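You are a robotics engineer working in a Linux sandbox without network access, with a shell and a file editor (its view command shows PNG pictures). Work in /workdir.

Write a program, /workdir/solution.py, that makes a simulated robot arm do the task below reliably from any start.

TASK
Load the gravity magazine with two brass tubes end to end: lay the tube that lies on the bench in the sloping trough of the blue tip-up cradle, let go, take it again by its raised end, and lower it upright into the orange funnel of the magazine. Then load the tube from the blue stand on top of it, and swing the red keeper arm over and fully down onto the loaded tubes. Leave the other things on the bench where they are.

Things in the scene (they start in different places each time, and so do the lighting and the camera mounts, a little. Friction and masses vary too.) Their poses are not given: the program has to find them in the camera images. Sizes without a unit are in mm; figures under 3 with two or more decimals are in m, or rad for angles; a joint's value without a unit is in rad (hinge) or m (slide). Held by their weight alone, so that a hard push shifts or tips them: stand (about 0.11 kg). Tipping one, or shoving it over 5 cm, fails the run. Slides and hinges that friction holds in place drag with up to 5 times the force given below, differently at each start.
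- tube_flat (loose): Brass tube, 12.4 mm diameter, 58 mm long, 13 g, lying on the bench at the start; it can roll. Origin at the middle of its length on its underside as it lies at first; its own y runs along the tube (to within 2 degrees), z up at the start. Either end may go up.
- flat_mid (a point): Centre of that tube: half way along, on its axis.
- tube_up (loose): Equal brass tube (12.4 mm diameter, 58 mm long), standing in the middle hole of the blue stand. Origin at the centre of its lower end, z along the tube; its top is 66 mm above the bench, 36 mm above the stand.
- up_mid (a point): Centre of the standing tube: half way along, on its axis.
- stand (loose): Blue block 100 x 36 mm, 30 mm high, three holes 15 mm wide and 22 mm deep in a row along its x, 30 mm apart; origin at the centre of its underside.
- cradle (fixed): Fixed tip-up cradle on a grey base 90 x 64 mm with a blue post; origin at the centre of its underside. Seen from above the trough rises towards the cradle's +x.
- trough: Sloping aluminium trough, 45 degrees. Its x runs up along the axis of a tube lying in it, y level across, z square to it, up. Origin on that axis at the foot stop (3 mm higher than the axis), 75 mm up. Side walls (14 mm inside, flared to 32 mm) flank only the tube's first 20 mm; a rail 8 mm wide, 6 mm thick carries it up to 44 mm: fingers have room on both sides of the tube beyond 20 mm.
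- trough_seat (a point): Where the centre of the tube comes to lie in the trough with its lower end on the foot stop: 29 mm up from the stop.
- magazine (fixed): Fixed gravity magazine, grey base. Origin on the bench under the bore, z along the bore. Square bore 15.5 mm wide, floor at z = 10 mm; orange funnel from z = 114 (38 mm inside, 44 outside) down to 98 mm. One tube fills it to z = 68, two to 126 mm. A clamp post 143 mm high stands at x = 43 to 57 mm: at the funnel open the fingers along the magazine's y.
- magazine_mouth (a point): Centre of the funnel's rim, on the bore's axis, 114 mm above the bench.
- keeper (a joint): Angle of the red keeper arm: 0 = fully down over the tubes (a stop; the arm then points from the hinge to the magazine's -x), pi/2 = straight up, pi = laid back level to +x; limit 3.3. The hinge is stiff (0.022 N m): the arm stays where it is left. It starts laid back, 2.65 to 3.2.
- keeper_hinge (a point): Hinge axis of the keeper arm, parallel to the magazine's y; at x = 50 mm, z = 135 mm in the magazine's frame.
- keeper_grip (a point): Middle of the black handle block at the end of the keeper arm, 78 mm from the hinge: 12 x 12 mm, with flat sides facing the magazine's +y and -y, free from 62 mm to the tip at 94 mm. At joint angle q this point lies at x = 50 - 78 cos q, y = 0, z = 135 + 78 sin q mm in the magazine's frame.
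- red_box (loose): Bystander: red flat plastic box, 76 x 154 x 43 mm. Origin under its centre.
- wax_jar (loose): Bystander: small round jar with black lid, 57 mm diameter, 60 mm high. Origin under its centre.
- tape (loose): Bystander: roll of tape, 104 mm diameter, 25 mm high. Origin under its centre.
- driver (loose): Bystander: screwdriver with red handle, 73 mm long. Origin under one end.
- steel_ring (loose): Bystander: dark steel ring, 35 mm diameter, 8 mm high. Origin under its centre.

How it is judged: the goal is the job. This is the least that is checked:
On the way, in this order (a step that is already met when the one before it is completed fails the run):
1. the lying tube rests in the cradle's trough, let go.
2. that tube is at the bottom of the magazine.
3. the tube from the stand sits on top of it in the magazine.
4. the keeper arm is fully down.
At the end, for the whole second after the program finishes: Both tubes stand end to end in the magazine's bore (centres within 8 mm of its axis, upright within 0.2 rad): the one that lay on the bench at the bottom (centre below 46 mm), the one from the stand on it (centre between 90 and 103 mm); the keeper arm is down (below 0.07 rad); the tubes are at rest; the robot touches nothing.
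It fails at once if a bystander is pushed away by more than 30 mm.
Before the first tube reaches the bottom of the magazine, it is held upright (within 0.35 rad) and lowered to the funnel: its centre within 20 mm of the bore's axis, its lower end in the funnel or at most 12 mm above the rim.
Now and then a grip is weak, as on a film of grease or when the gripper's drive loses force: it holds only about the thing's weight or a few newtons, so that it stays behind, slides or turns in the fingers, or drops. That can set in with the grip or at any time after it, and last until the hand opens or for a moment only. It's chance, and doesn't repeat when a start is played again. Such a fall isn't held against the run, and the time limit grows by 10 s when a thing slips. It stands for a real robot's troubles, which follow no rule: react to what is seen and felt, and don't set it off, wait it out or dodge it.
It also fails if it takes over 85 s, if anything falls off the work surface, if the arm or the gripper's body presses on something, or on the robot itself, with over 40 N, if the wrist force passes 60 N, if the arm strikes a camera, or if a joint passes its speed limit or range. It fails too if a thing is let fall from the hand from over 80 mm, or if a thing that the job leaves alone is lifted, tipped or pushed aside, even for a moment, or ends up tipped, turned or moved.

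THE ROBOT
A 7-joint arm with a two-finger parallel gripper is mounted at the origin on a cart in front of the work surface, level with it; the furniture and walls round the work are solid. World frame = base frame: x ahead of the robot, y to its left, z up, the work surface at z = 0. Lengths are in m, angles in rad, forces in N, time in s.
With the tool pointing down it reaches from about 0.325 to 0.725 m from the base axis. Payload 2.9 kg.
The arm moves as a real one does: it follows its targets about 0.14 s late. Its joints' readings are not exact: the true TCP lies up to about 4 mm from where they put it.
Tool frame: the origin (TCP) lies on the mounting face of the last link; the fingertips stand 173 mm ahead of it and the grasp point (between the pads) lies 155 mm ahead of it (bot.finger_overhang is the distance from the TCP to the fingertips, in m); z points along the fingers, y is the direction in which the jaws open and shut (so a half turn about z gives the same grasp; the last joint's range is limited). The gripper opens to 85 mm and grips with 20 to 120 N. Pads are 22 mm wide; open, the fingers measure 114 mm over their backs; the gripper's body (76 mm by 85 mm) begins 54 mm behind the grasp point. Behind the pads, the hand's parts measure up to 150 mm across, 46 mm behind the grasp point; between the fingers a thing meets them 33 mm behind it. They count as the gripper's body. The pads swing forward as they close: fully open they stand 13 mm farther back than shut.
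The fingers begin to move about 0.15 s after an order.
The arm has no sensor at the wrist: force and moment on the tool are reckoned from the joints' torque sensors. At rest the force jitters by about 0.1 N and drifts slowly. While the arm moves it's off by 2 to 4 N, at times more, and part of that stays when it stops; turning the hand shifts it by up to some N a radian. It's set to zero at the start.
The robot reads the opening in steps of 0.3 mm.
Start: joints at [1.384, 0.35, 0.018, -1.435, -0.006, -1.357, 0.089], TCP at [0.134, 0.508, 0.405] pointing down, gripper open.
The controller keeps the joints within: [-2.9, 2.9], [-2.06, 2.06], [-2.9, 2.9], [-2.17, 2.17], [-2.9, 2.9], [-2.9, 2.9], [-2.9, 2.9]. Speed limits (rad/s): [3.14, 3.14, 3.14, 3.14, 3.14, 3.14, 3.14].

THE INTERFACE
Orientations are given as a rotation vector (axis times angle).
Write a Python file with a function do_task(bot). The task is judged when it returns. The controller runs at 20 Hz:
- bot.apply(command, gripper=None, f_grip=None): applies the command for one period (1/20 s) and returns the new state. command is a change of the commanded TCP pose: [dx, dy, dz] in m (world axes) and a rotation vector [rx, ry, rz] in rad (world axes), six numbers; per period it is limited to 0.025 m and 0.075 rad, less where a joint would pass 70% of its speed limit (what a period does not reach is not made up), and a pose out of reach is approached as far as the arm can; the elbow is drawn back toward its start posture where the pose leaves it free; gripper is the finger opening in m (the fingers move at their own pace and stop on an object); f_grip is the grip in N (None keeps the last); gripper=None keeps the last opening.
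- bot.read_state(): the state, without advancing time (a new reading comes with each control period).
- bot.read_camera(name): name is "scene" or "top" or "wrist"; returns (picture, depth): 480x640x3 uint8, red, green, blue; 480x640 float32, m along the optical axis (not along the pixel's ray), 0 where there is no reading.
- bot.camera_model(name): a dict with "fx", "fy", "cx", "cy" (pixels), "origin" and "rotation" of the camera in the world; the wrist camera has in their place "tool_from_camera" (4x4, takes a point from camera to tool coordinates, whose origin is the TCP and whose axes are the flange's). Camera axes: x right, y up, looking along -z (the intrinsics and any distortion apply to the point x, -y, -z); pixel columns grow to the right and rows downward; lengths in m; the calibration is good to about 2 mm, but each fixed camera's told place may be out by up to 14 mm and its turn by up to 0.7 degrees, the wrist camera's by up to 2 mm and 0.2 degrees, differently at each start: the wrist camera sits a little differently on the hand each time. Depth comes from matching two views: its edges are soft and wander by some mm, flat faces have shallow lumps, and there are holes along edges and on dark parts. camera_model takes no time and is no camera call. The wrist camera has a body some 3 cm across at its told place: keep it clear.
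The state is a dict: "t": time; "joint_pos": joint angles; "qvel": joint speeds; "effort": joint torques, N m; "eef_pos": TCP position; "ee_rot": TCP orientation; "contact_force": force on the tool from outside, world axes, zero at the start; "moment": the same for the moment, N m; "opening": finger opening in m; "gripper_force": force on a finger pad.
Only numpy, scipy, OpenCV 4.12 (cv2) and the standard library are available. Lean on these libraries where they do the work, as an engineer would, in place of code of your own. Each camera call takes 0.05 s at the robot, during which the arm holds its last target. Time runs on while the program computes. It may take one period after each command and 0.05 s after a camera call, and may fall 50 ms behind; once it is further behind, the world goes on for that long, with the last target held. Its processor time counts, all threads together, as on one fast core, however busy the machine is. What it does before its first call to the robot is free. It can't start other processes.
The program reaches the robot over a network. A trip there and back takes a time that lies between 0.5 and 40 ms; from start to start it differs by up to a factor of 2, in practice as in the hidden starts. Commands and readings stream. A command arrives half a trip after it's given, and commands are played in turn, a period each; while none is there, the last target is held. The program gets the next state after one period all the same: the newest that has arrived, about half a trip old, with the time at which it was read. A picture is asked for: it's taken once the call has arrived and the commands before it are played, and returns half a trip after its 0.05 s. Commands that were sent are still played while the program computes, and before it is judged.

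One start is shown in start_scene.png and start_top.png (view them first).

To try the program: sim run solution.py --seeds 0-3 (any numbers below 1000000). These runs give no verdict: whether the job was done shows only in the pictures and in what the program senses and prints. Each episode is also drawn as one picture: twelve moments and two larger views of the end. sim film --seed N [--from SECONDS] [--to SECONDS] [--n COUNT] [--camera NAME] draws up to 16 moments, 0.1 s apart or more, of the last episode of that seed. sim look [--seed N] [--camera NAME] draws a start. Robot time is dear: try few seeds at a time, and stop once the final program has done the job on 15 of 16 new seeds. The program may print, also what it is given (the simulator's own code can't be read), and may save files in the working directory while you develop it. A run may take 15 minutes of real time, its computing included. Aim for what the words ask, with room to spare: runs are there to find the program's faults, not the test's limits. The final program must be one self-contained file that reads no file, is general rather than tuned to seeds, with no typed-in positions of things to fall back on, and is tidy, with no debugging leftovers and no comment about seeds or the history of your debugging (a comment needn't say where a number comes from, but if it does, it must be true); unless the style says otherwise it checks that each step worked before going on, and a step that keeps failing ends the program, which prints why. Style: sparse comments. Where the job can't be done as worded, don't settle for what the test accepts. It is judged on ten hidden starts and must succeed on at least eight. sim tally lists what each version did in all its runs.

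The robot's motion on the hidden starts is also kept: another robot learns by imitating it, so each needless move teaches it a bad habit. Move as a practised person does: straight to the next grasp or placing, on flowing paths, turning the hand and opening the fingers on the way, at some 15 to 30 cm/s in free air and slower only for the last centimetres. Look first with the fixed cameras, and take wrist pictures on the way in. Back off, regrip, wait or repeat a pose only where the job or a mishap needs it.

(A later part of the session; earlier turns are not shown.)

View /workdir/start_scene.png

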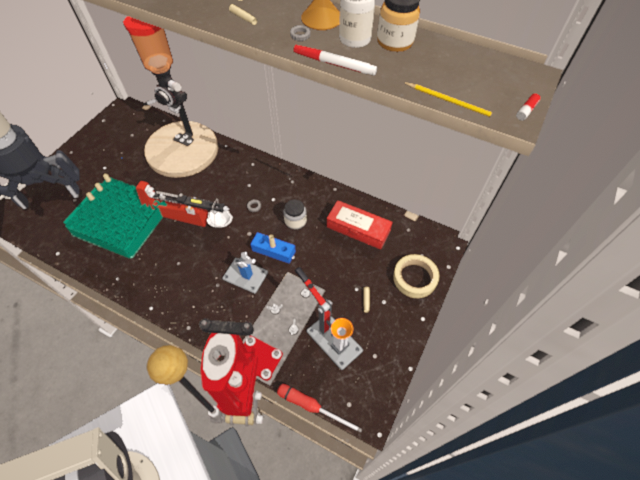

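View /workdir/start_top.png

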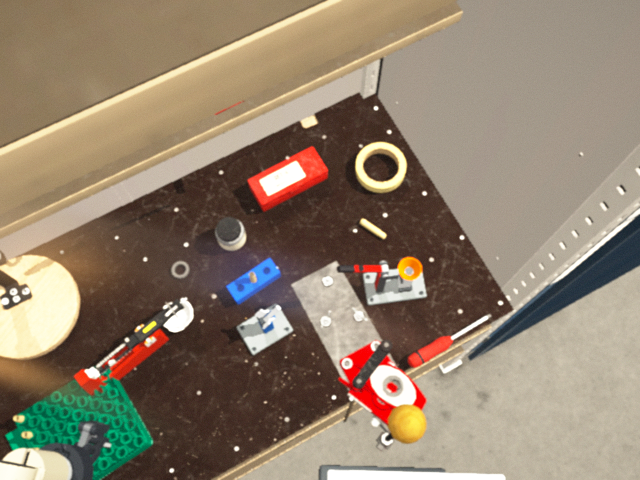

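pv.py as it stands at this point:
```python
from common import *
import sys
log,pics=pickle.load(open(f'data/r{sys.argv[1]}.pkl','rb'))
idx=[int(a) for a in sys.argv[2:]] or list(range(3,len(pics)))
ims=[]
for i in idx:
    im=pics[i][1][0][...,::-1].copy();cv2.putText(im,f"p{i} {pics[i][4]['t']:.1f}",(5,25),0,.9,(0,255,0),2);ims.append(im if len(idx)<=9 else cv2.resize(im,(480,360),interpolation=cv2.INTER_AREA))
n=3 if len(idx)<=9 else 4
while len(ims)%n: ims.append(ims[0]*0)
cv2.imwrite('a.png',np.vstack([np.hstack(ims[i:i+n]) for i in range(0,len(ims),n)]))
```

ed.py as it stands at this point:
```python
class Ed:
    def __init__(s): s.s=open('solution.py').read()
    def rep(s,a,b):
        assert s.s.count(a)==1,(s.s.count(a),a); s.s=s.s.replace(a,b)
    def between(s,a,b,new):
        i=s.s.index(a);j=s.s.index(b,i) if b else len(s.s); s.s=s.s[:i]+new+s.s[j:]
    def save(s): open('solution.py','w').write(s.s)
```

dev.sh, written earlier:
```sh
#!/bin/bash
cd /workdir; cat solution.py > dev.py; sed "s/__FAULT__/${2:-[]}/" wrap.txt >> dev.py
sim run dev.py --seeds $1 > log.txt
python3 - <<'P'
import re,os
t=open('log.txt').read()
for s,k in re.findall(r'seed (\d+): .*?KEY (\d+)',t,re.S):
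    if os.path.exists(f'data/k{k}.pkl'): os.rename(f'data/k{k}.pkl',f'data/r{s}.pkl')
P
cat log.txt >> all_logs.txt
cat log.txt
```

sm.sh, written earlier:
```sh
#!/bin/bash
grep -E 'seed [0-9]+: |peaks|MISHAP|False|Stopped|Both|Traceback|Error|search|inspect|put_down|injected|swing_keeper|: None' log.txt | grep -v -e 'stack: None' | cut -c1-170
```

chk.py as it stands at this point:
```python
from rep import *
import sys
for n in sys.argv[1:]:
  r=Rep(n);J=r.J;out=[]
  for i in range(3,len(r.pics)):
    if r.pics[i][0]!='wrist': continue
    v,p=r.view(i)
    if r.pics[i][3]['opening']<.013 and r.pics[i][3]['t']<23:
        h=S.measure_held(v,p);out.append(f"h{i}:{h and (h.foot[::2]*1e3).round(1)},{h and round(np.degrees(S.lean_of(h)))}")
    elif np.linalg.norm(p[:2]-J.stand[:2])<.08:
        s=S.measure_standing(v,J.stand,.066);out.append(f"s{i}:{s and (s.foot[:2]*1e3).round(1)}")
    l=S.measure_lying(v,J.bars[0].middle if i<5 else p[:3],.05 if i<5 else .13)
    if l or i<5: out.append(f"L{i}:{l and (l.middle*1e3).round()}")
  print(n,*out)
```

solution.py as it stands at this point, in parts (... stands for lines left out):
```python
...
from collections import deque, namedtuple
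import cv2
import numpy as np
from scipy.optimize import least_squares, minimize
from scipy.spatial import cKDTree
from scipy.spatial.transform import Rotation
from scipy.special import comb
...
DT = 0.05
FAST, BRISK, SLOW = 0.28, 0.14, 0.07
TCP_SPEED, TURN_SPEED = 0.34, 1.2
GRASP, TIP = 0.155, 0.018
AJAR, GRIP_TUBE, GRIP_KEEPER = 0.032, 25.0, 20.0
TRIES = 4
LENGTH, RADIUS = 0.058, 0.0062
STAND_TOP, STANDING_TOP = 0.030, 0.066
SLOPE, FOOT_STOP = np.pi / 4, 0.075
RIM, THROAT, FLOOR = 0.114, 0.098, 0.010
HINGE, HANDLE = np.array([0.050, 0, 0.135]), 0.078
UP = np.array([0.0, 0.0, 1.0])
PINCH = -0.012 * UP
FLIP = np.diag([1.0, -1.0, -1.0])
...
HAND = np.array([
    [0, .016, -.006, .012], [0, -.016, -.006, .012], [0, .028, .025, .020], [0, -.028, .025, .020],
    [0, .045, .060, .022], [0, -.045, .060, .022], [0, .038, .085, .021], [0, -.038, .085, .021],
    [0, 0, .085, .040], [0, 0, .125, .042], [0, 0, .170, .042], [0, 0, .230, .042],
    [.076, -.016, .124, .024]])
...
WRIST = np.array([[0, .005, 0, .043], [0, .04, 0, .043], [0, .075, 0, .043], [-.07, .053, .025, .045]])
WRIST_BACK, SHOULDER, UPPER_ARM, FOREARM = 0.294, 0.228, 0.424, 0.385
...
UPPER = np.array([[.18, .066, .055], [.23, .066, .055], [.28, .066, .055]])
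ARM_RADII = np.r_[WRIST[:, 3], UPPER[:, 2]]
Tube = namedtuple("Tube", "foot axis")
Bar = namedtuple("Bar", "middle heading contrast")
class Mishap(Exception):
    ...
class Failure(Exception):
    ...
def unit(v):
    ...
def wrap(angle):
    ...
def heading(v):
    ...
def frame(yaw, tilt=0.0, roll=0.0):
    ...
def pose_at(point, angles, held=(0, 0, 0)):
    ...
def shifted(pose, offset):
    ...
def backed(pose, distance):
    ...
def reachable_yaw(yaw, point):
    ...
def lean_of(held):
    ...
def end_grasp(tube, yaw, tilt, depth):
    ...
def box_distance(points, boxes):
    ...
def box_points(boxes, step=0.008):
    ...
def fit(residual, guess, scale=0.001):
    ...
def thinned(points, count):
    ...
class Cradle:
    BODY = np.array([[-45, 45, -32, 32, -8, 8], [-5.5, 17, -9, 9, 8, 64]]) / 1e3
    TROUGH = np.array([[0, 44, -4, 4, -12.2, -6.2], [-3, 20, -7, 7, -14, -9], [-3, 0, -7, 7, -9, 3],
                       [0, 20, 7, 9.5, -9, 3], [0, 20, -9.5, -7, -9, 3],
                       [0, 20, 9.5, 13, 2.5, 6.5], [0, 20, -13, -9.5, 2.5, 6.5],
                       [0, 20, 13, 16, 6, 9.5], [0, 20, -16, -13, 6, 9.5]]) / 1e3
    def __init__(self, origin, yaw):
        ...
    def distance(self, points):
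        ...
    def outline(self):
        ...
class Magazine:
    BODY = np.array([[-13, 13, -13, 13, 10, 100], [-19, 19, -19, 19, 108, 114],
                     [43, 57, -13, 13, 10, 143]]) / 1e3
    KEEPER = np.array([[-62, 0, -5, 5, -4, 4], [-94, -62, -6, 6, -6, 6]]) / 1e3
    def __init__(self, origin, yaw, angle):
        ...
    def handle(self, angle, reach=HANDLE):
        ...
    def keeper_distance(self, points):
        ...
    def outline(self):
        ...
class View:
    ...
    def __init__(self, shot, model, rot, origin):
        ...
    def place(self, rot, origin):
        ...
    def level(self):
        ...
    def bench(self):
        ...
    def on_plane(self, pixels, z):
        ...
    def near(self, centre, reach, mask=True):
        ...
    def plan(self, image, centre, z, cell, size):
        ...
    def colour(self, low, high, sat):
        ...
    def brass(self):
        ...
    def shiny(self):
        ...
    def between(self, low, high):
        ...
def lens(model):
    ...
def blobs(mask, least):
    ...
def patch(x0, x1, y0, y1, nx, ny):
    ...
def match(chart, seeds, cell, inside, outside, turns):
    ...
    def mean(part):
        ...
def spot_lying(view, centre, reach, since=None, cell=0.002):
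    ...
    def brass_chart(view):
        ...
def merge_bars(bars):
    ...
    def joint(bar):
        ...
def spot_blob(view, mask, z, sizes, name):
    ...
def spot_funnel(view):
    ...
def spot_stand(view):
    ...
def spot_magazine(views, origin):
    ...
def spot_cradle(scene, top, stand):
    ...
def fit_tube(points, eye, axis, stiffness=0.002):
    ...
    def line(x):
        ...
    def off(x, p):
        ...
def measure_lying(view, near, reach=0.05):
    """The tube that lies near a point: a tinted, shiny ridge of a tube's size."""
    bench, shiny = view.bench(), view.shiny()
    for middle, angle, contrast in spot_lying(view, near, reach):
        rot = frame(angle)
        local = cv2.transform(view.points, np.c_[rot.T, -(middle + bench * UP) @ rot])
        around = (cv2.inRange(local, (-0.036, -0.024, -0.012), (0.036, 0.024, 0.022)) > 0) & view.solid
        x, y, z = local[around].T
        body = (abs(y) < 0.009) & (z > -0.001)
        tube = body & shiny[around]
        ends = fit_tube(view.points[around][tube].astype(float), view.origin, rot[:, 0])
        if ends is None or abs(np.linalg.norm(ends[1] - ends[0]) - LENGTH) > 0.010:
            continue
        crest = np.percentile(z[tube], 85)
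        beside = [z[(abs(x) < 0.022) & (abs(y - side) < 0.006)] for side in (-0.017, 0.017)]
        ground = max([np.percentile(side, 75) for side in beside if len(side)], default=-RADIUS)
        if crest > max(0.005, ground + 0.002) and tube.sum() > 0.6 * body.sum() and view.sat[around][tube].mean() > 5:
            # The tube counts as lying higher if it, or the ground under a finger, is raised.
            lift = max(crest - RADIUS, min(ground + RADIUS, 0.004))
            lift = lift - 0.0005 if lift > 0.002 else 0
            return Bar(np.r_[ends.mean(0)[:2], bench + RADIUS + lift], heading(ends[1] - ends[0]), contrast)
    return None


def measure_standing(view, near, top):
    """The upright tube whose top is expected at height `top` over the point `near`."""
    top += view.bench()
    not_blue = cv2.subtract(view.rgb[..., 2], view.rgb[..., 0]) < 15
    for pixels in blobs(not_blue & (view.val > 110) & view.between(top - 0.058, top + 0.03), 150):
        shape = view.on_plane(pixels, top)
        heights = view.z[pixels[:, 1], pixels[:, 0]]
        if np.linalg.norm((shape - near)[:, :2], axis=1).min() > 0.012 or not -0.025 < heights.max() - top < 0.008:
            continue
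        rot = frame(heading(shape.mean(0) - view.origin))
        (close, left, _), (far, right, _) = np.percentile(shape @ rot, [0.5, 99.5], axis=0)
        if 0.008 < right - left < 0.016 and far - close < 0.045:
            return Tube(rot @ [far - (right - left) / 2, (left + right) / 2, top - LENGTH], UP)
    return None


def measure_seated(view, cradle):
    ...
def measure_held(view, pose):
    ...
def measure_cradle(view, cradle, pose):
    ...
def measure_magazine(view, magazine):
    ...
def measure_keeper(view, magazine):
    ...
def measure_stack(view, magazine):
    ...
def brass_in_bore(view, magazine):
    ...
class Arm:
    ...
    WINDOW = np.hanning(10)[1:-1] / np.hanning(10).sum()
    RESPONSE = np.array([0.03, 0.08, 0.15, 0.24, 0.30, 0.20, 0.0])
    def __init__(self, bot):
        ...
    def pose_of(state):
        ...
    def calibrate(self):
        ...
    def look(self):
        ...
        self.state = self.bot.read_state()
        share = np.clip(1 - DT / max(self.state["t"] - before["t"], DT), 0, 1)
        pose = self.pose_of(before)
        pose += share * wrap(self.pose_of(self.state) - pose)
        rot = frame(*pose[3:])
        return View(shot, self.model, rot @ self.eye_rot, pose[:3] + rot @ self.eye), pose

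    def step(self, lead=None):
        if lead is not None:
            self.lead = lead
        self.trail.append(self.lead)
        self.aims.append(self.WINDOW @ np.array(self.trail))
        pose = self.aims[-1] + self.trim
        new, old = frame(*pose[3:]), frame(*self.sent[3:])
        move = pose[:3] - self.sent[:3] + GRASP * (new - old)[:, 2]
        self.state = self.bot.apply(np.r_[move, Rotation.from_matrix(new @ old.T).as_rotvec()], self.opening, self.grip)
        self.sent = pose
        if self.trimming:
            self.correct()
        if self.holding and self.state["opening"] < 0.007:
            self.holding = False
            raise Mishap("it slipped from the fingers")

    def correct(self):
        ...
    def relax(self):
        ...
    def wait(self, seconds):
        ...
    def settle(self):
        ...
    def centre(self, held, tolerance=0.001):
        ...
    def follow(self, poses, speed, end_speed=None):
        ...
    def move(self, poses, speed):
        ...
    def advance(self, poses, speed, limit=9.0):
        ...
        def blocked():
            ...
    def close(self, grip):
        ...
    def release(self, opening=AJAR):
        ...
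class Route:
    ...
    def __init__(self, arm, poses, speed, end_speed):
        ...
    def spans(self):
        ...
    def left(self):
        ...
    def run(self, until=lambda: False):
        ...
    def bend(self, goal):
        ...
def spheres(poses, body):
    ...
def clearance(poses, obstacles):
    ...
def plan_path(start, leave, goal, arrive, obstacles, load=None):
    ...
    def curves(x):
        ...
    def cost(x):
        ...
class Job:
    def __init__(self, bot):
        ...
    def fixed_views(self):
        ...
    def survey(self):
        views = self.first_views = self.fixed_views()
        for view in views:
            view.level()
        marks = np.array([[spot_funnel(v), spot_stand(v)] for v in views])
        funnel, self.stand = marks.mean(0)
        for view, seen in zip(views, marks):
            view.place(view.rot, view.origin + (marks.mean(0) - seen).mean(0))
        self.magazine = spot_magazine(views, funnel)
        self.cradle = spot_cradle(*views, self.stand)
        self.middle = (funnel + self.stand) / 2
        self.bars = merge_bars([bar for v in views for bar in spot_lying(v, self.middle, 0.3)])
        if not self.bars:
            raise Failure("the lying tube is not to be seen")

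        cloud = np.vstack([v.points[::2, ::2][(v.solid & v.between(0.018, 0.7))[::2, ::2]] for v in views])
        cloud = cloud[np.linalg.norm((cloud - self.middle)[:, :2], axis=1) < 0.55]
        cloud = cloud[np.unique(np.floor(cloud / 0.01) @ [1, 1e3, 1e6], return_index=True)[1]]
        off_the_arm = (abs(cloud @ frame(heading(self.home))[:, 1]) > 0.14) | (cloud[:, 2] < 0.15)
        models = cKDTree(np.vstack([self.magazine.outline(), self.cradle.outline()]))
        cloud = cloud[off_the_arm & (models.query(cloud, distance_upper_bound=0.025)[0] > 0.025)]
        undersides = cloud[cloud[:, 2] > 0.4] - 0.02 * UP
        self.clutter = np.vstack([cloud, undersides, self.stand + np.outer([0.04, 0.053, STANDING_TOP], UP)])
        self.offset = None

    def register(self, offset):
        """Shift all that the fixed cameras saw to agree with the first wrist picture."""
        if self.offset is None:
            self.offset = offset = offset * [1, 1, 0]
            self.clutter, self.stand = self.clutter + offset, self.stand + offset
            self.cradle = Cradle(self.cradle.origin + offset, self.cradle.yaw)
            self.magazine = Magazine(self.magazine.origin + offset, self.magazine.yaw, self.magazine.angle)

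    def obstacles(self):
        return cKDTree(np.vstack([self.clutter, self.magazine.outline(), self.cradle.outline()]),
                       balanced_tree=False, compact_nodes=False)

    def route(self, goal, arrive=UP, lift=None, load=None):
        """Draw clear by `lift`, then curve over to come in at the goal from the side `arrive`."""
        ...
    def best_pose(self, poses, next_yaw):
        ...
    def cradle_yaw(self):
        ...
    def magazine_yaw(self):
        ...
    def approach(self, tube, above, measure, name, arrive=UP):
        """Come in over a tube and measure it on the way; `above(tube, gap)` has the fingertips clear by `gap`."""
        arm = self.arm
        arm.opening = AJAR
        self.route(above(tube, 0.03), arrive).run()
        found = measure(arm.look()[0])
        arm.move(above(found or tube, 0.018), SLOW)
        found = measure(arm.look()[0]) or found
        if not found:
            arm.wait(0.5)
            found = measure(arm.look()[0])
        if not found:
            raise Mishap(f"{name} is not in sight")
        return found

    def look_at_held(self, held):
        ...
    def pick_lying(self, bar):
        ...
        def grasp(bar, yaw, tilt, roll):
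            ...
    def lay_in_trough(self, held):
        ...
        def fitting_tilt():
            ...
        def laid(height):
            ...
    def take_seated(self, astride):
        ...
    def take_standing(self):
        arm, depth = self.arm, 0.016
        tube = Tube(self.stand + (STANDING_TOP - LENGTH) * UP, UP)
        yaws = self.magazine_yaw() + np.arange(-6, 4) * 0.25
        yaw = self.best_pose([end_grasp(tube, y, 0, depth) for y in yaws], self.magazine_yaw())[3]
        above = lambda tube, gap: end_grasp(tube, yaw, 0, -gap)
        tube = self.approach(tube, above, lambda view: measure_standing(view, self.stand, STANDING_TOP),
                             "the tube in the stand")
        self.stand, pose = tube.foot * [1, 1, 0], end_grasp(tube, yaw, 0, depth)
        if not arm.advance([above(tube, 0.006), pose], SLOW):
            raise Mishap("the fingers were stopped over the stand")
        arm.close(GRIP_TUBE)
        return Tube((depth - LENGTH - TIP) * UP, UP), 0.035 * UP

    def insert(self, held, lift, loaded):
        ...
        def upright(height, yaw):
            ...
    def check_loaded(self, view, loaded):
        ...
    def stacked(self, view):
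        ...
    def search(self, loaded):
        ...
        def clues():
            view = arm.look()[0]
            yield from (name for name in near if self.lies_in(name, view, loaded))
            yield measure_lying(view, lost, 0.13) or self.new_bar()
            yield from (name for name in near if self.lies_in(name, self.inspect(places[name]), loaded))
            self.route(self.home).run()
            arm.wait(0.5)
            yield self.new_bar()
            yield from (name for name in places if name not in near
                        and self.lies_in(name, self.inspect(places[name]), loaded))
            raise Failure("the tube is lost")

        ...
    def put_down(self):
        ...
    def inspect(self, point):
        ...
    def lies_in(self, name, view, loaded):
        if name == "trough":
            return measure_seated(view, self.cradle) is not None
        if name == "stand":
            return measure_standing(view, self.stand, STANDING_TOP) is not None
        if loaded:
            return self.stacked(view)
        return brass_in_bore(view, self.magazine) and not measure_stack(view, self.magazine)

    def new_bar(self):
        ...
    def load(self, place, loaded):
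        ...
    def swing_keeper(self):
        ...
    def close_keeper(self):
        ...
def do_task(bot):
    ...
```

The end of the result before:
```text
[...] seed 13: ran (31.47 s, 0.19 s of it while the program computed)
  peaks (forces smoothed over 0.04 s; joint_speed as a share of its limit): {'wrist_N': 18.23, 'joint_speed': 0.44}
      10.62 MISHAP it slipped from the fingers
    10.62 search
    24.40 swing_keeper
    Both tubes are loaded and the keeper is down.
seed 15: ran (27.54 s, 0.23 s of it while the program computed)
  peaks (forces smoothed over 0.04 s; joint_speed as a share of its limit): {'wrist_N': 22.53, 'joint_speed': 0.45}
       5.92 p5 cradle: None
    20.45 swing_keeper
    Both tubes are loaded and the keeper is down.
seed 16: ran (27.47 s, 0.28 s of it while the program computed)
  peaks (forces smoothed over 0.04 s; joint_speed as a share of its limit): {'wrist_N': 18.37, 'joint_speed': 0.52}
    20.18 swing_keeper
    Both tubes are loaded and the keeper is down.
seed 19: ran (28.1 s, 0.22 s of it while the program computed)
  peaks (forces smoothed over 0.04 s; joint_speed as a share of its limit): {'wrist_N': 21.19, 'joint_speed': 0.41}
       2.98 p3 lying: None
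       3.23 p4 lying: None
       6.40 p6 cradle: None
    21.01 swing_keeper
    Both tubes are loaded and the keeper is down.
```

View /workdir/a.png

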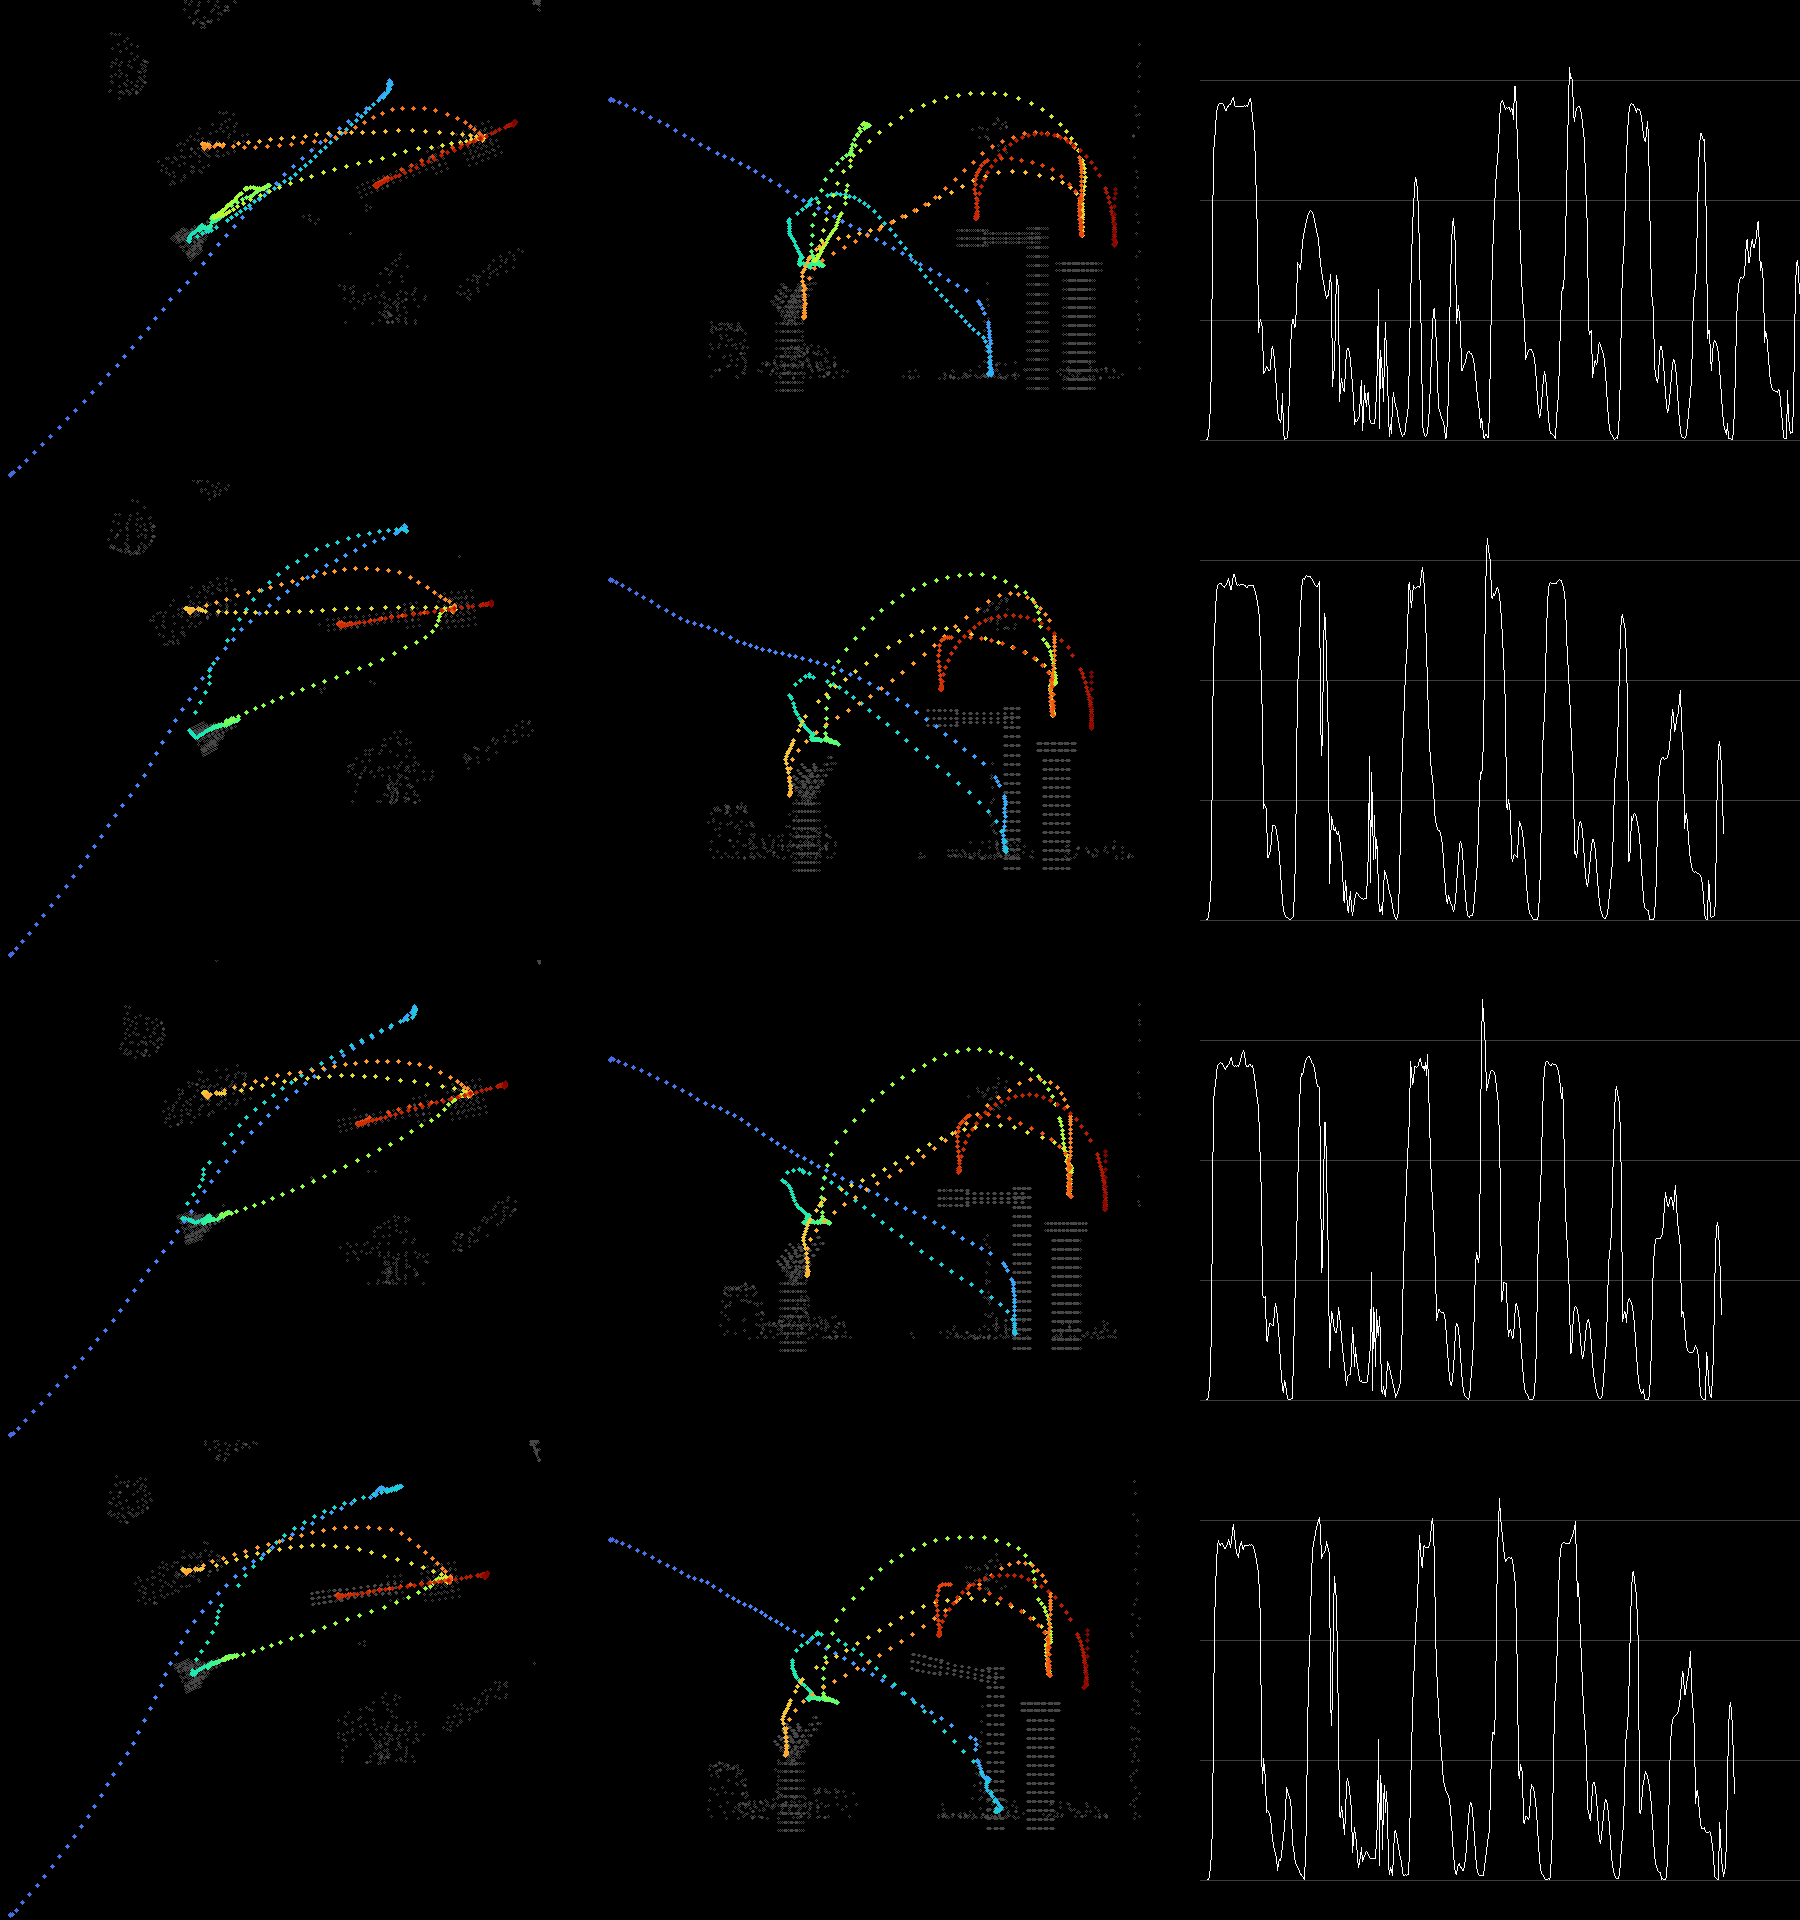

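```bash
cd /workdir; awk '/^seed 19:/,/KEY/' log.txt | sed -n 4,14p | cut -c1-170; grep -E 'held.* -5|standing:|seated' log.txt | cut -c1-100; python3 pv.py 19 3 4 5; python3 - <<'E'
from ed import Ed
e=Ed()
e.rep("        crest = np.percentile(z[tube], 85)\n",'''        thirds = [z[tube & (abs(x - at) < 0.008)] for at in (-0.016, 0, 0.016)]
        crest = min(np.percentile(third, 85) if len(third) else 0 for third in thirds)
        width = np.ptp(np.percentile(y[tube], [3, 97]))
''')
e.rep("        if crest > max(0.005, ground + 0.002) and tube.sum() > 0.6 * body.sum() and view.sat[around][tube].mean() > 5:\n",
"        tinted = tube.sum() > 0.6 * body.sum() and view.sat[around][tube].mean() > 5\n        if tinted and width > 0.0075 and max(0.0045, ground + 0.002) < crest < 0.012:\n")
e.save()
E
python3 chk.py 2 3 4 5 6 7 8 9 10 11 12 13 14 15 16 17 18 19 | sed -E 's/[hs][0-9]+:(\[[^]]*\]|None)(,[-0-9Noe]+)?//g'
```

View /workdir/a.png

```text
     0.26 pick_lying [594.5  96.    6.2] 157.5 c150
       2.98 p3 lying: None
       3.23 p4 lying: None
       3.79 p5 lying: [597.9  84.2   9. ] 154.7 c106
       3.79- 4.59 advance True err [ 1.2 -5.6  3.9] dF [-0.6 -1.9 -0.5] trim [-1.4 -0.7  0.3] open 32.1
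       4.59- 4.99 close None err [-0.1 -0.5  1. ] dF [ 0.3 -1.   0.8] trim [-1.8  0.5  0. ] open 11.1
     4.99 lay_in_trough
       6.40 p6 held: Tube [ 40.3  -0.  -14.9] [-100.     0.     0.2]
       6.40 p6 cradle: None
       6.87 p7 held: Tube [ 40.3  -0.  -14.7] [-100.     0.    -0.2]
       6.87 p7 cradle: Cr [401.5 305.    2.5] -66.0
     7.81 take_seated
       8.82 p7 seated: Tube [393.9 311.7  77.1] [ 46.3 -53.4  70.7]
      12.12 p8 seated: Tube [397.  313.4  76.6] [ 46.3 -53.4  70.7]
    12.12 take_seated
      12.72 p9 seated: Tube [393.9 309.6  75.8] [ 46.3 -53.4  70.7]
      12.97 p10 seated: Tube [393.8 309.5  75.8] [ 46.3 -53.4  70.7]
      19.33 p13 standing: Tube [497.4 293.1  10.2] [  0.   0. 100.]
      19.54 p14 standing: Tube [497.5 293.9   9.7] [  0.   0. 100.]
      22.64 p15 held: Tube [ -1.2  -0.  -58.4] [  0.2   0.  100. ]
     7.33 take_seated
       8.39 p7 seated: Tube [373.2 301.6  76.3] [ 33.4 -62.3  70.7]
      11.60 p8 held: Tube [ -2.    0.  -55.6] [  1.2   0.  100. ]
      15.22 p10 standing: Tube [515.2 311.6  10.5] [  0.   0. 100.]
      15.48 p11 standing: Tube [515.3 310.1  10.5] [  0.   0. 100.]
      18.64 p12 held: Tube [ -1.8  -0.  -59.4] [  0.6   0.  100. ]
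     7.39 take_seated
       8.45 p7 seated: Tube [366.6 308.9  76.3] [ 20.5 -67.7  70.7]
      11.72 p8 held: Tube [ -1.3  -0.  -53.4] [  0.3   0.  100. ]
      14.99 p10 standing: Tube [510.6 291.4  10. ] [  0.   0. 100.]
      15.25 p11 standing: Tube [510.6 290.6  10.5] [  0.   0. 100.]
      18.42 p12 held: Tube [  0.1  -0.  -59.1] [ -0.1   0.  100. ]
     7.82 take_seated
       8.82 p8 seated: Tube [401.9 305.2  76.5] [ 28.8 -64.6  70.7]
      12.03 p9 held: Tube [ -0.9  -0.  -56.4] [  0.4   0.  100. ]
      15.82 p11 standing: Tube [513.9 314.8  10.9] [  0.   0. 100.]
      16.08 p12 standing: Tube [513.8 314.2  10.9] [  0.   0. 100.]
      19.25 p13 held: Tube [ -0.1  -0.  -58.7] [ -1.   0. 100.]
2 L3:[627.  95.   8.] L4:[626.  98.   9.]      ne
3 L3:[591.  95.  10.] L4:None   
4 L3:None L4:[626. 110.   8.]     
5 L3:[611.  97.   9.] L4:[610.  97.   9.]      
6 L3:[599.  83.  10.] L4:[599.  83.  10.]      
7 L3:[626. 104.  10.] L4:[626. 103.  10.]       
8 L3:[591.  91.   9.] L4:[590.  92.  10.]       ne
9 L3:[586. 104.   9.] L4:[586. 103.   9.]   L6:[516. 226.  13.]
10 L3:[583. 101.   9.] L4:[583. 101.   9.]  L6:[527. 233.   9.] L7:[527. 232.   9.]      
11 L3:[586.  62.   9.] L4:[586.  61.   9.]       ne
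12 L3:[600. 110.   9.] L4:[601. 110.   8.]       ne
13 L3:[576.  83.   9.] L4:[576.  83.   9.]        
14 L3:[589.  96.   9.] L4:[588.  96.   9.]      
15 L3:[596.  73.   9.] L4:[596.  73.   9.]      
16 L3:[610.  68.   9.] L4:[610.  68.   8.]      
17 L3:[606.  94.   9.] L4:[605.  93.   9.]       ne
18 L3:[614.  97.   9.] L4:[613.  97.   9.]       ne
19 L3:None L4:None L5:[598.  84.   9.]
```

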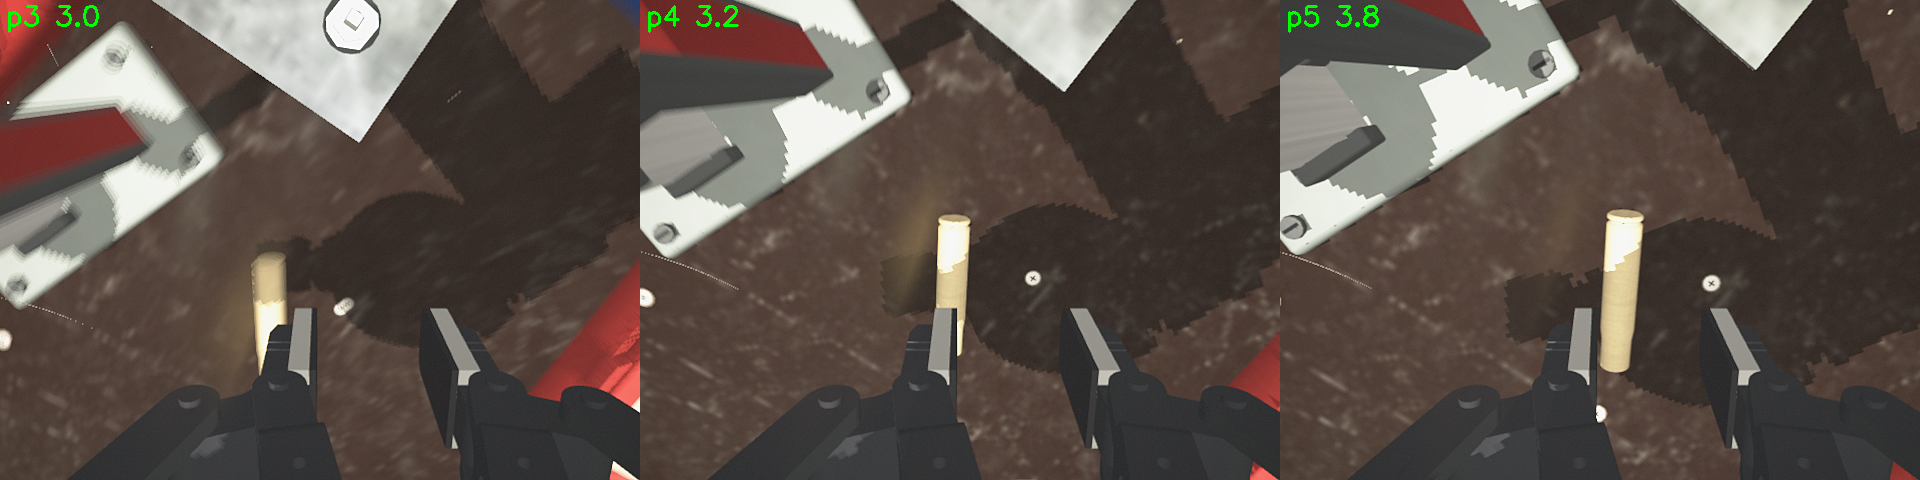

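```bash
cd /workdir; python3 - <<'E'
from ed import Ed
e=Ed()
e.rep('''    def step(self''','''    def sees(self, point):
        """Whether a point is in the wrist camera's picture, above the fingers."""
        pose = self.pose_of(self.state)
        u, v, depth = lens(self.model) @ self.eye_rot.T @ ((point - pose[:3]) @ frame(*pose[3:]) - self.eye)
        return 100 < u / depth < 540 and 90 < v / depth < 260

    def step(self''')
e.rep("def measure_standing(view, near, top):\n    \"\"\"The upright tube whose top is expected at height `top` over the point `near`.\"\"\"\n    top += view.bench()",
"def measure_standing(view, near, reach=0.012):\n    \"\"\"The tube in the stand, from the outline of its top.\"\"\"\n    top = STANDING_TOP + view.bench()")
e.rep(".min() > 0.012 or not",".min() > reach or not")
e.s=e.s.replace("self.stand, STANDING_TOP)","self.stand)")
e.between("        self.route(above(tube, 0.03), arrive).run()","        found = measure(arm.look()[0]) or found",'''        route = self.route(above(tube, 0.03), arrive)
        if self.offset is None:
            self.register_in_passing(route)
        route.run()
        found = measure(arm.look()[0])
        arm.move(above(found, 0.018) if found else shifted(arm.lead, -0.012 * arrive), SLOW)
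''')
e.rep('''    def obstacles(self''','''    def register_in_passing(self, route):
        route.run(lambda: self.arm.sees(self.stand + STANDING_TOP * UP) or route.left < 0.12)
        tube = measure_standing(self.arm.look()[0], self.stand, reach=0.03)
        if tube:
            self.register(tube.foot - self.stand)
            route.bend(shifted(route.poses[-1], self.offset))

    def obstacles(self''')
e.rep('''            view = arm.look()[0]
            yield from''','''            view = arm.look()[0]
            yield from''')
e.save()
E
sed -i 's/J.stand,.066)/J.stand)/' chk.py
./dev.sh 19,20 "[('insert',1,0.9,0.025,5)]" >/dev/null; ./sm.sh; grep -E ' p[345] |pick_lying' log.txt;  ./dev.sh 21,22 "[('insert',2,1.0,0.025,5),('swing_keeper',1,2.9,0.03,6)]" >/dev/null; ./sm.sh; grep -E ' p[345] |pick_lying' log.txt
```

```text
seed 19: ran (21.9 s, 0.51 s of it while the program computed)
  peaks (forces smoothed over 0.04 s; joint_speed as a share of its limit): {'wrist_N': 5.81, 'joint_speed': 0.44}
       3.08 p4 lying: None
       5.84 p6 cradle: None
      ** injected fault
      11.07 MISHAP it slipped from the fingers
    11.07 search
      12.32 p9 lying: None
      12.54 MISHAP there is no clear way
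    12.54 search
      13.75 p12 lying: None
      15.51 p15 lying: None
      15.78 p16 lying: None
      16.33 p17 lying: None
      16.33 MISHAP the lying tube is not in sight
    16.33 search
      17.54 p18 lying: None
      20.55 MISHAP there is no room for the hand
    Stopped: tube 1 could not be loaded in 4 tries.
seed 20: ran (38.15 s, 0.3 s of it while the program computed)
  peaks (forces smoothed over 0.04 s; joint_speed as a share of its limit): {'wrist_N': 18.32, 'joint_speed': 0.43}
       5.66 p6 cradle: None
      ** injected fault
      10.72 MISHAP it slipped from the fingers
    10.72 search
      18.69 MISHAP the tube does not sit on the first one
    18.69 search
    31.18 swing_keeper
    Both tubes are loaded and the keeper is down.
     0.25 pick_lying [594.5  96.    6.2] 157.5 c150
       2.17 p3 standing: Tube [515.1 311.   10. ] [  0.   0. 100.]
       3.08 p4 lying: None
       3.33 p5 lying: [598.   84.2   8.9] 154.6 c89
    12.43 pick_lying [467.1 141.8   6.2] 142.5 c90
    13.86 pick_lying [465.1 143.8   6.2] 142.5 c90
    20.48 pick_lying [473.1 139.8   6.2] 150.0 c92
     0.24 pick_lying [597.7  76.3   6.2] 150.0 c147
       2.10 p3 standing: Tube [487.6 291.9  10. ] [  0.   0. 100.]
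       3.00 p4 lying: [603.3  79.1   9. ] 153.6 c46
       3.21 p5 lying: [602.9  79.1   9. ] 153.9 c78
    19.89 pick_lying [582.   49.1   8.4] 68.5 c101
seed 21: ran (47.49 s, 0.32 s of it while the program computed)
  peaks (forces smoothed over 0.04 s; joint_speed as a share of its limit): {'wrist_N': 24.12, 'joint_speed': 0.44}
       5.92 p6 cradle: None
      ** injected fault
      18.05 MISHAP it slipped from the fingers
    18.05 search
      23.18 p16 cradle: None
    30.84 swing_keeper
      ** injected fault
      34.40 MISHAP it slipped from the fingers
      35.45 p22 keeper: None
    35.45 inspect
      36.31 p23 keeper: None
    36.31 swing_keeper
      37.21 p24 keeper: None
      38.46 MISHAP the fingers closed to 0 mm
      39.52 p25 keeper: None
    39.52 inspect
    40.92 swing_keeper
      41.83 p27 keeper: None
    Both tubes are loaded and the keeper is down.
seed 22: ran (42.58 s, 0.28 s of it while the program computed)
  peaks (forces smoothed over 0.04 s; joint_speed as a share of its limit): {'wrist_N': 49.83, 'joint_speed': 0.45}
       5.72 p6 cradle: None
      ** injected fault
      17.44 MISHAP it slipped from the fingers
    17.44 search
      22.44 p16 cradle: None
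    30.00 swing_keeper
      ** injected fault
      33.56 MISHAP it slipped from the fingers
      34.61 p22 keeper: None
    34.61 inspect
      35.47 p23 keeper: None
    35.47 swing_keeper
      39.52-40.17 advance False err [-0.1  0.2  0.3] dF [-1.9 -8.7 34.6] trim [-2.7  2.2 -1.8] open 11.1
    Both tubes are loaded and the keeper is down.
     0.26 pick_lying [580.8  63.    6.2] 67.5 c123
       2.07 p3 standing: Tube [507.8 290.3   9.7] [  0.   0. 100.]
       3.12 p4 lying: [588.5  70.2   9. ] 68.4 c90
       3.33 p5 lying: [588.2  70.2   9. ] 68.3 c94
    19.31 pick_lying [589.8  70.1   8.2] 122.9 c86
     0.25 pick_lying [587.3  62.8   6.2] 150.0 c136
       2.11 p3 standing: Tube [502.6 303.2  11.1] [  0.   0. 100.]
       3.01 p4 lying: [597.1  66.3   9.4] 154.7 c51
       3.22 p5 lying: [598.2  65.2   8.7] 154.3 c116
    18.69 pick_lying [569.6  81.1  10. ] 129.7 c85
```

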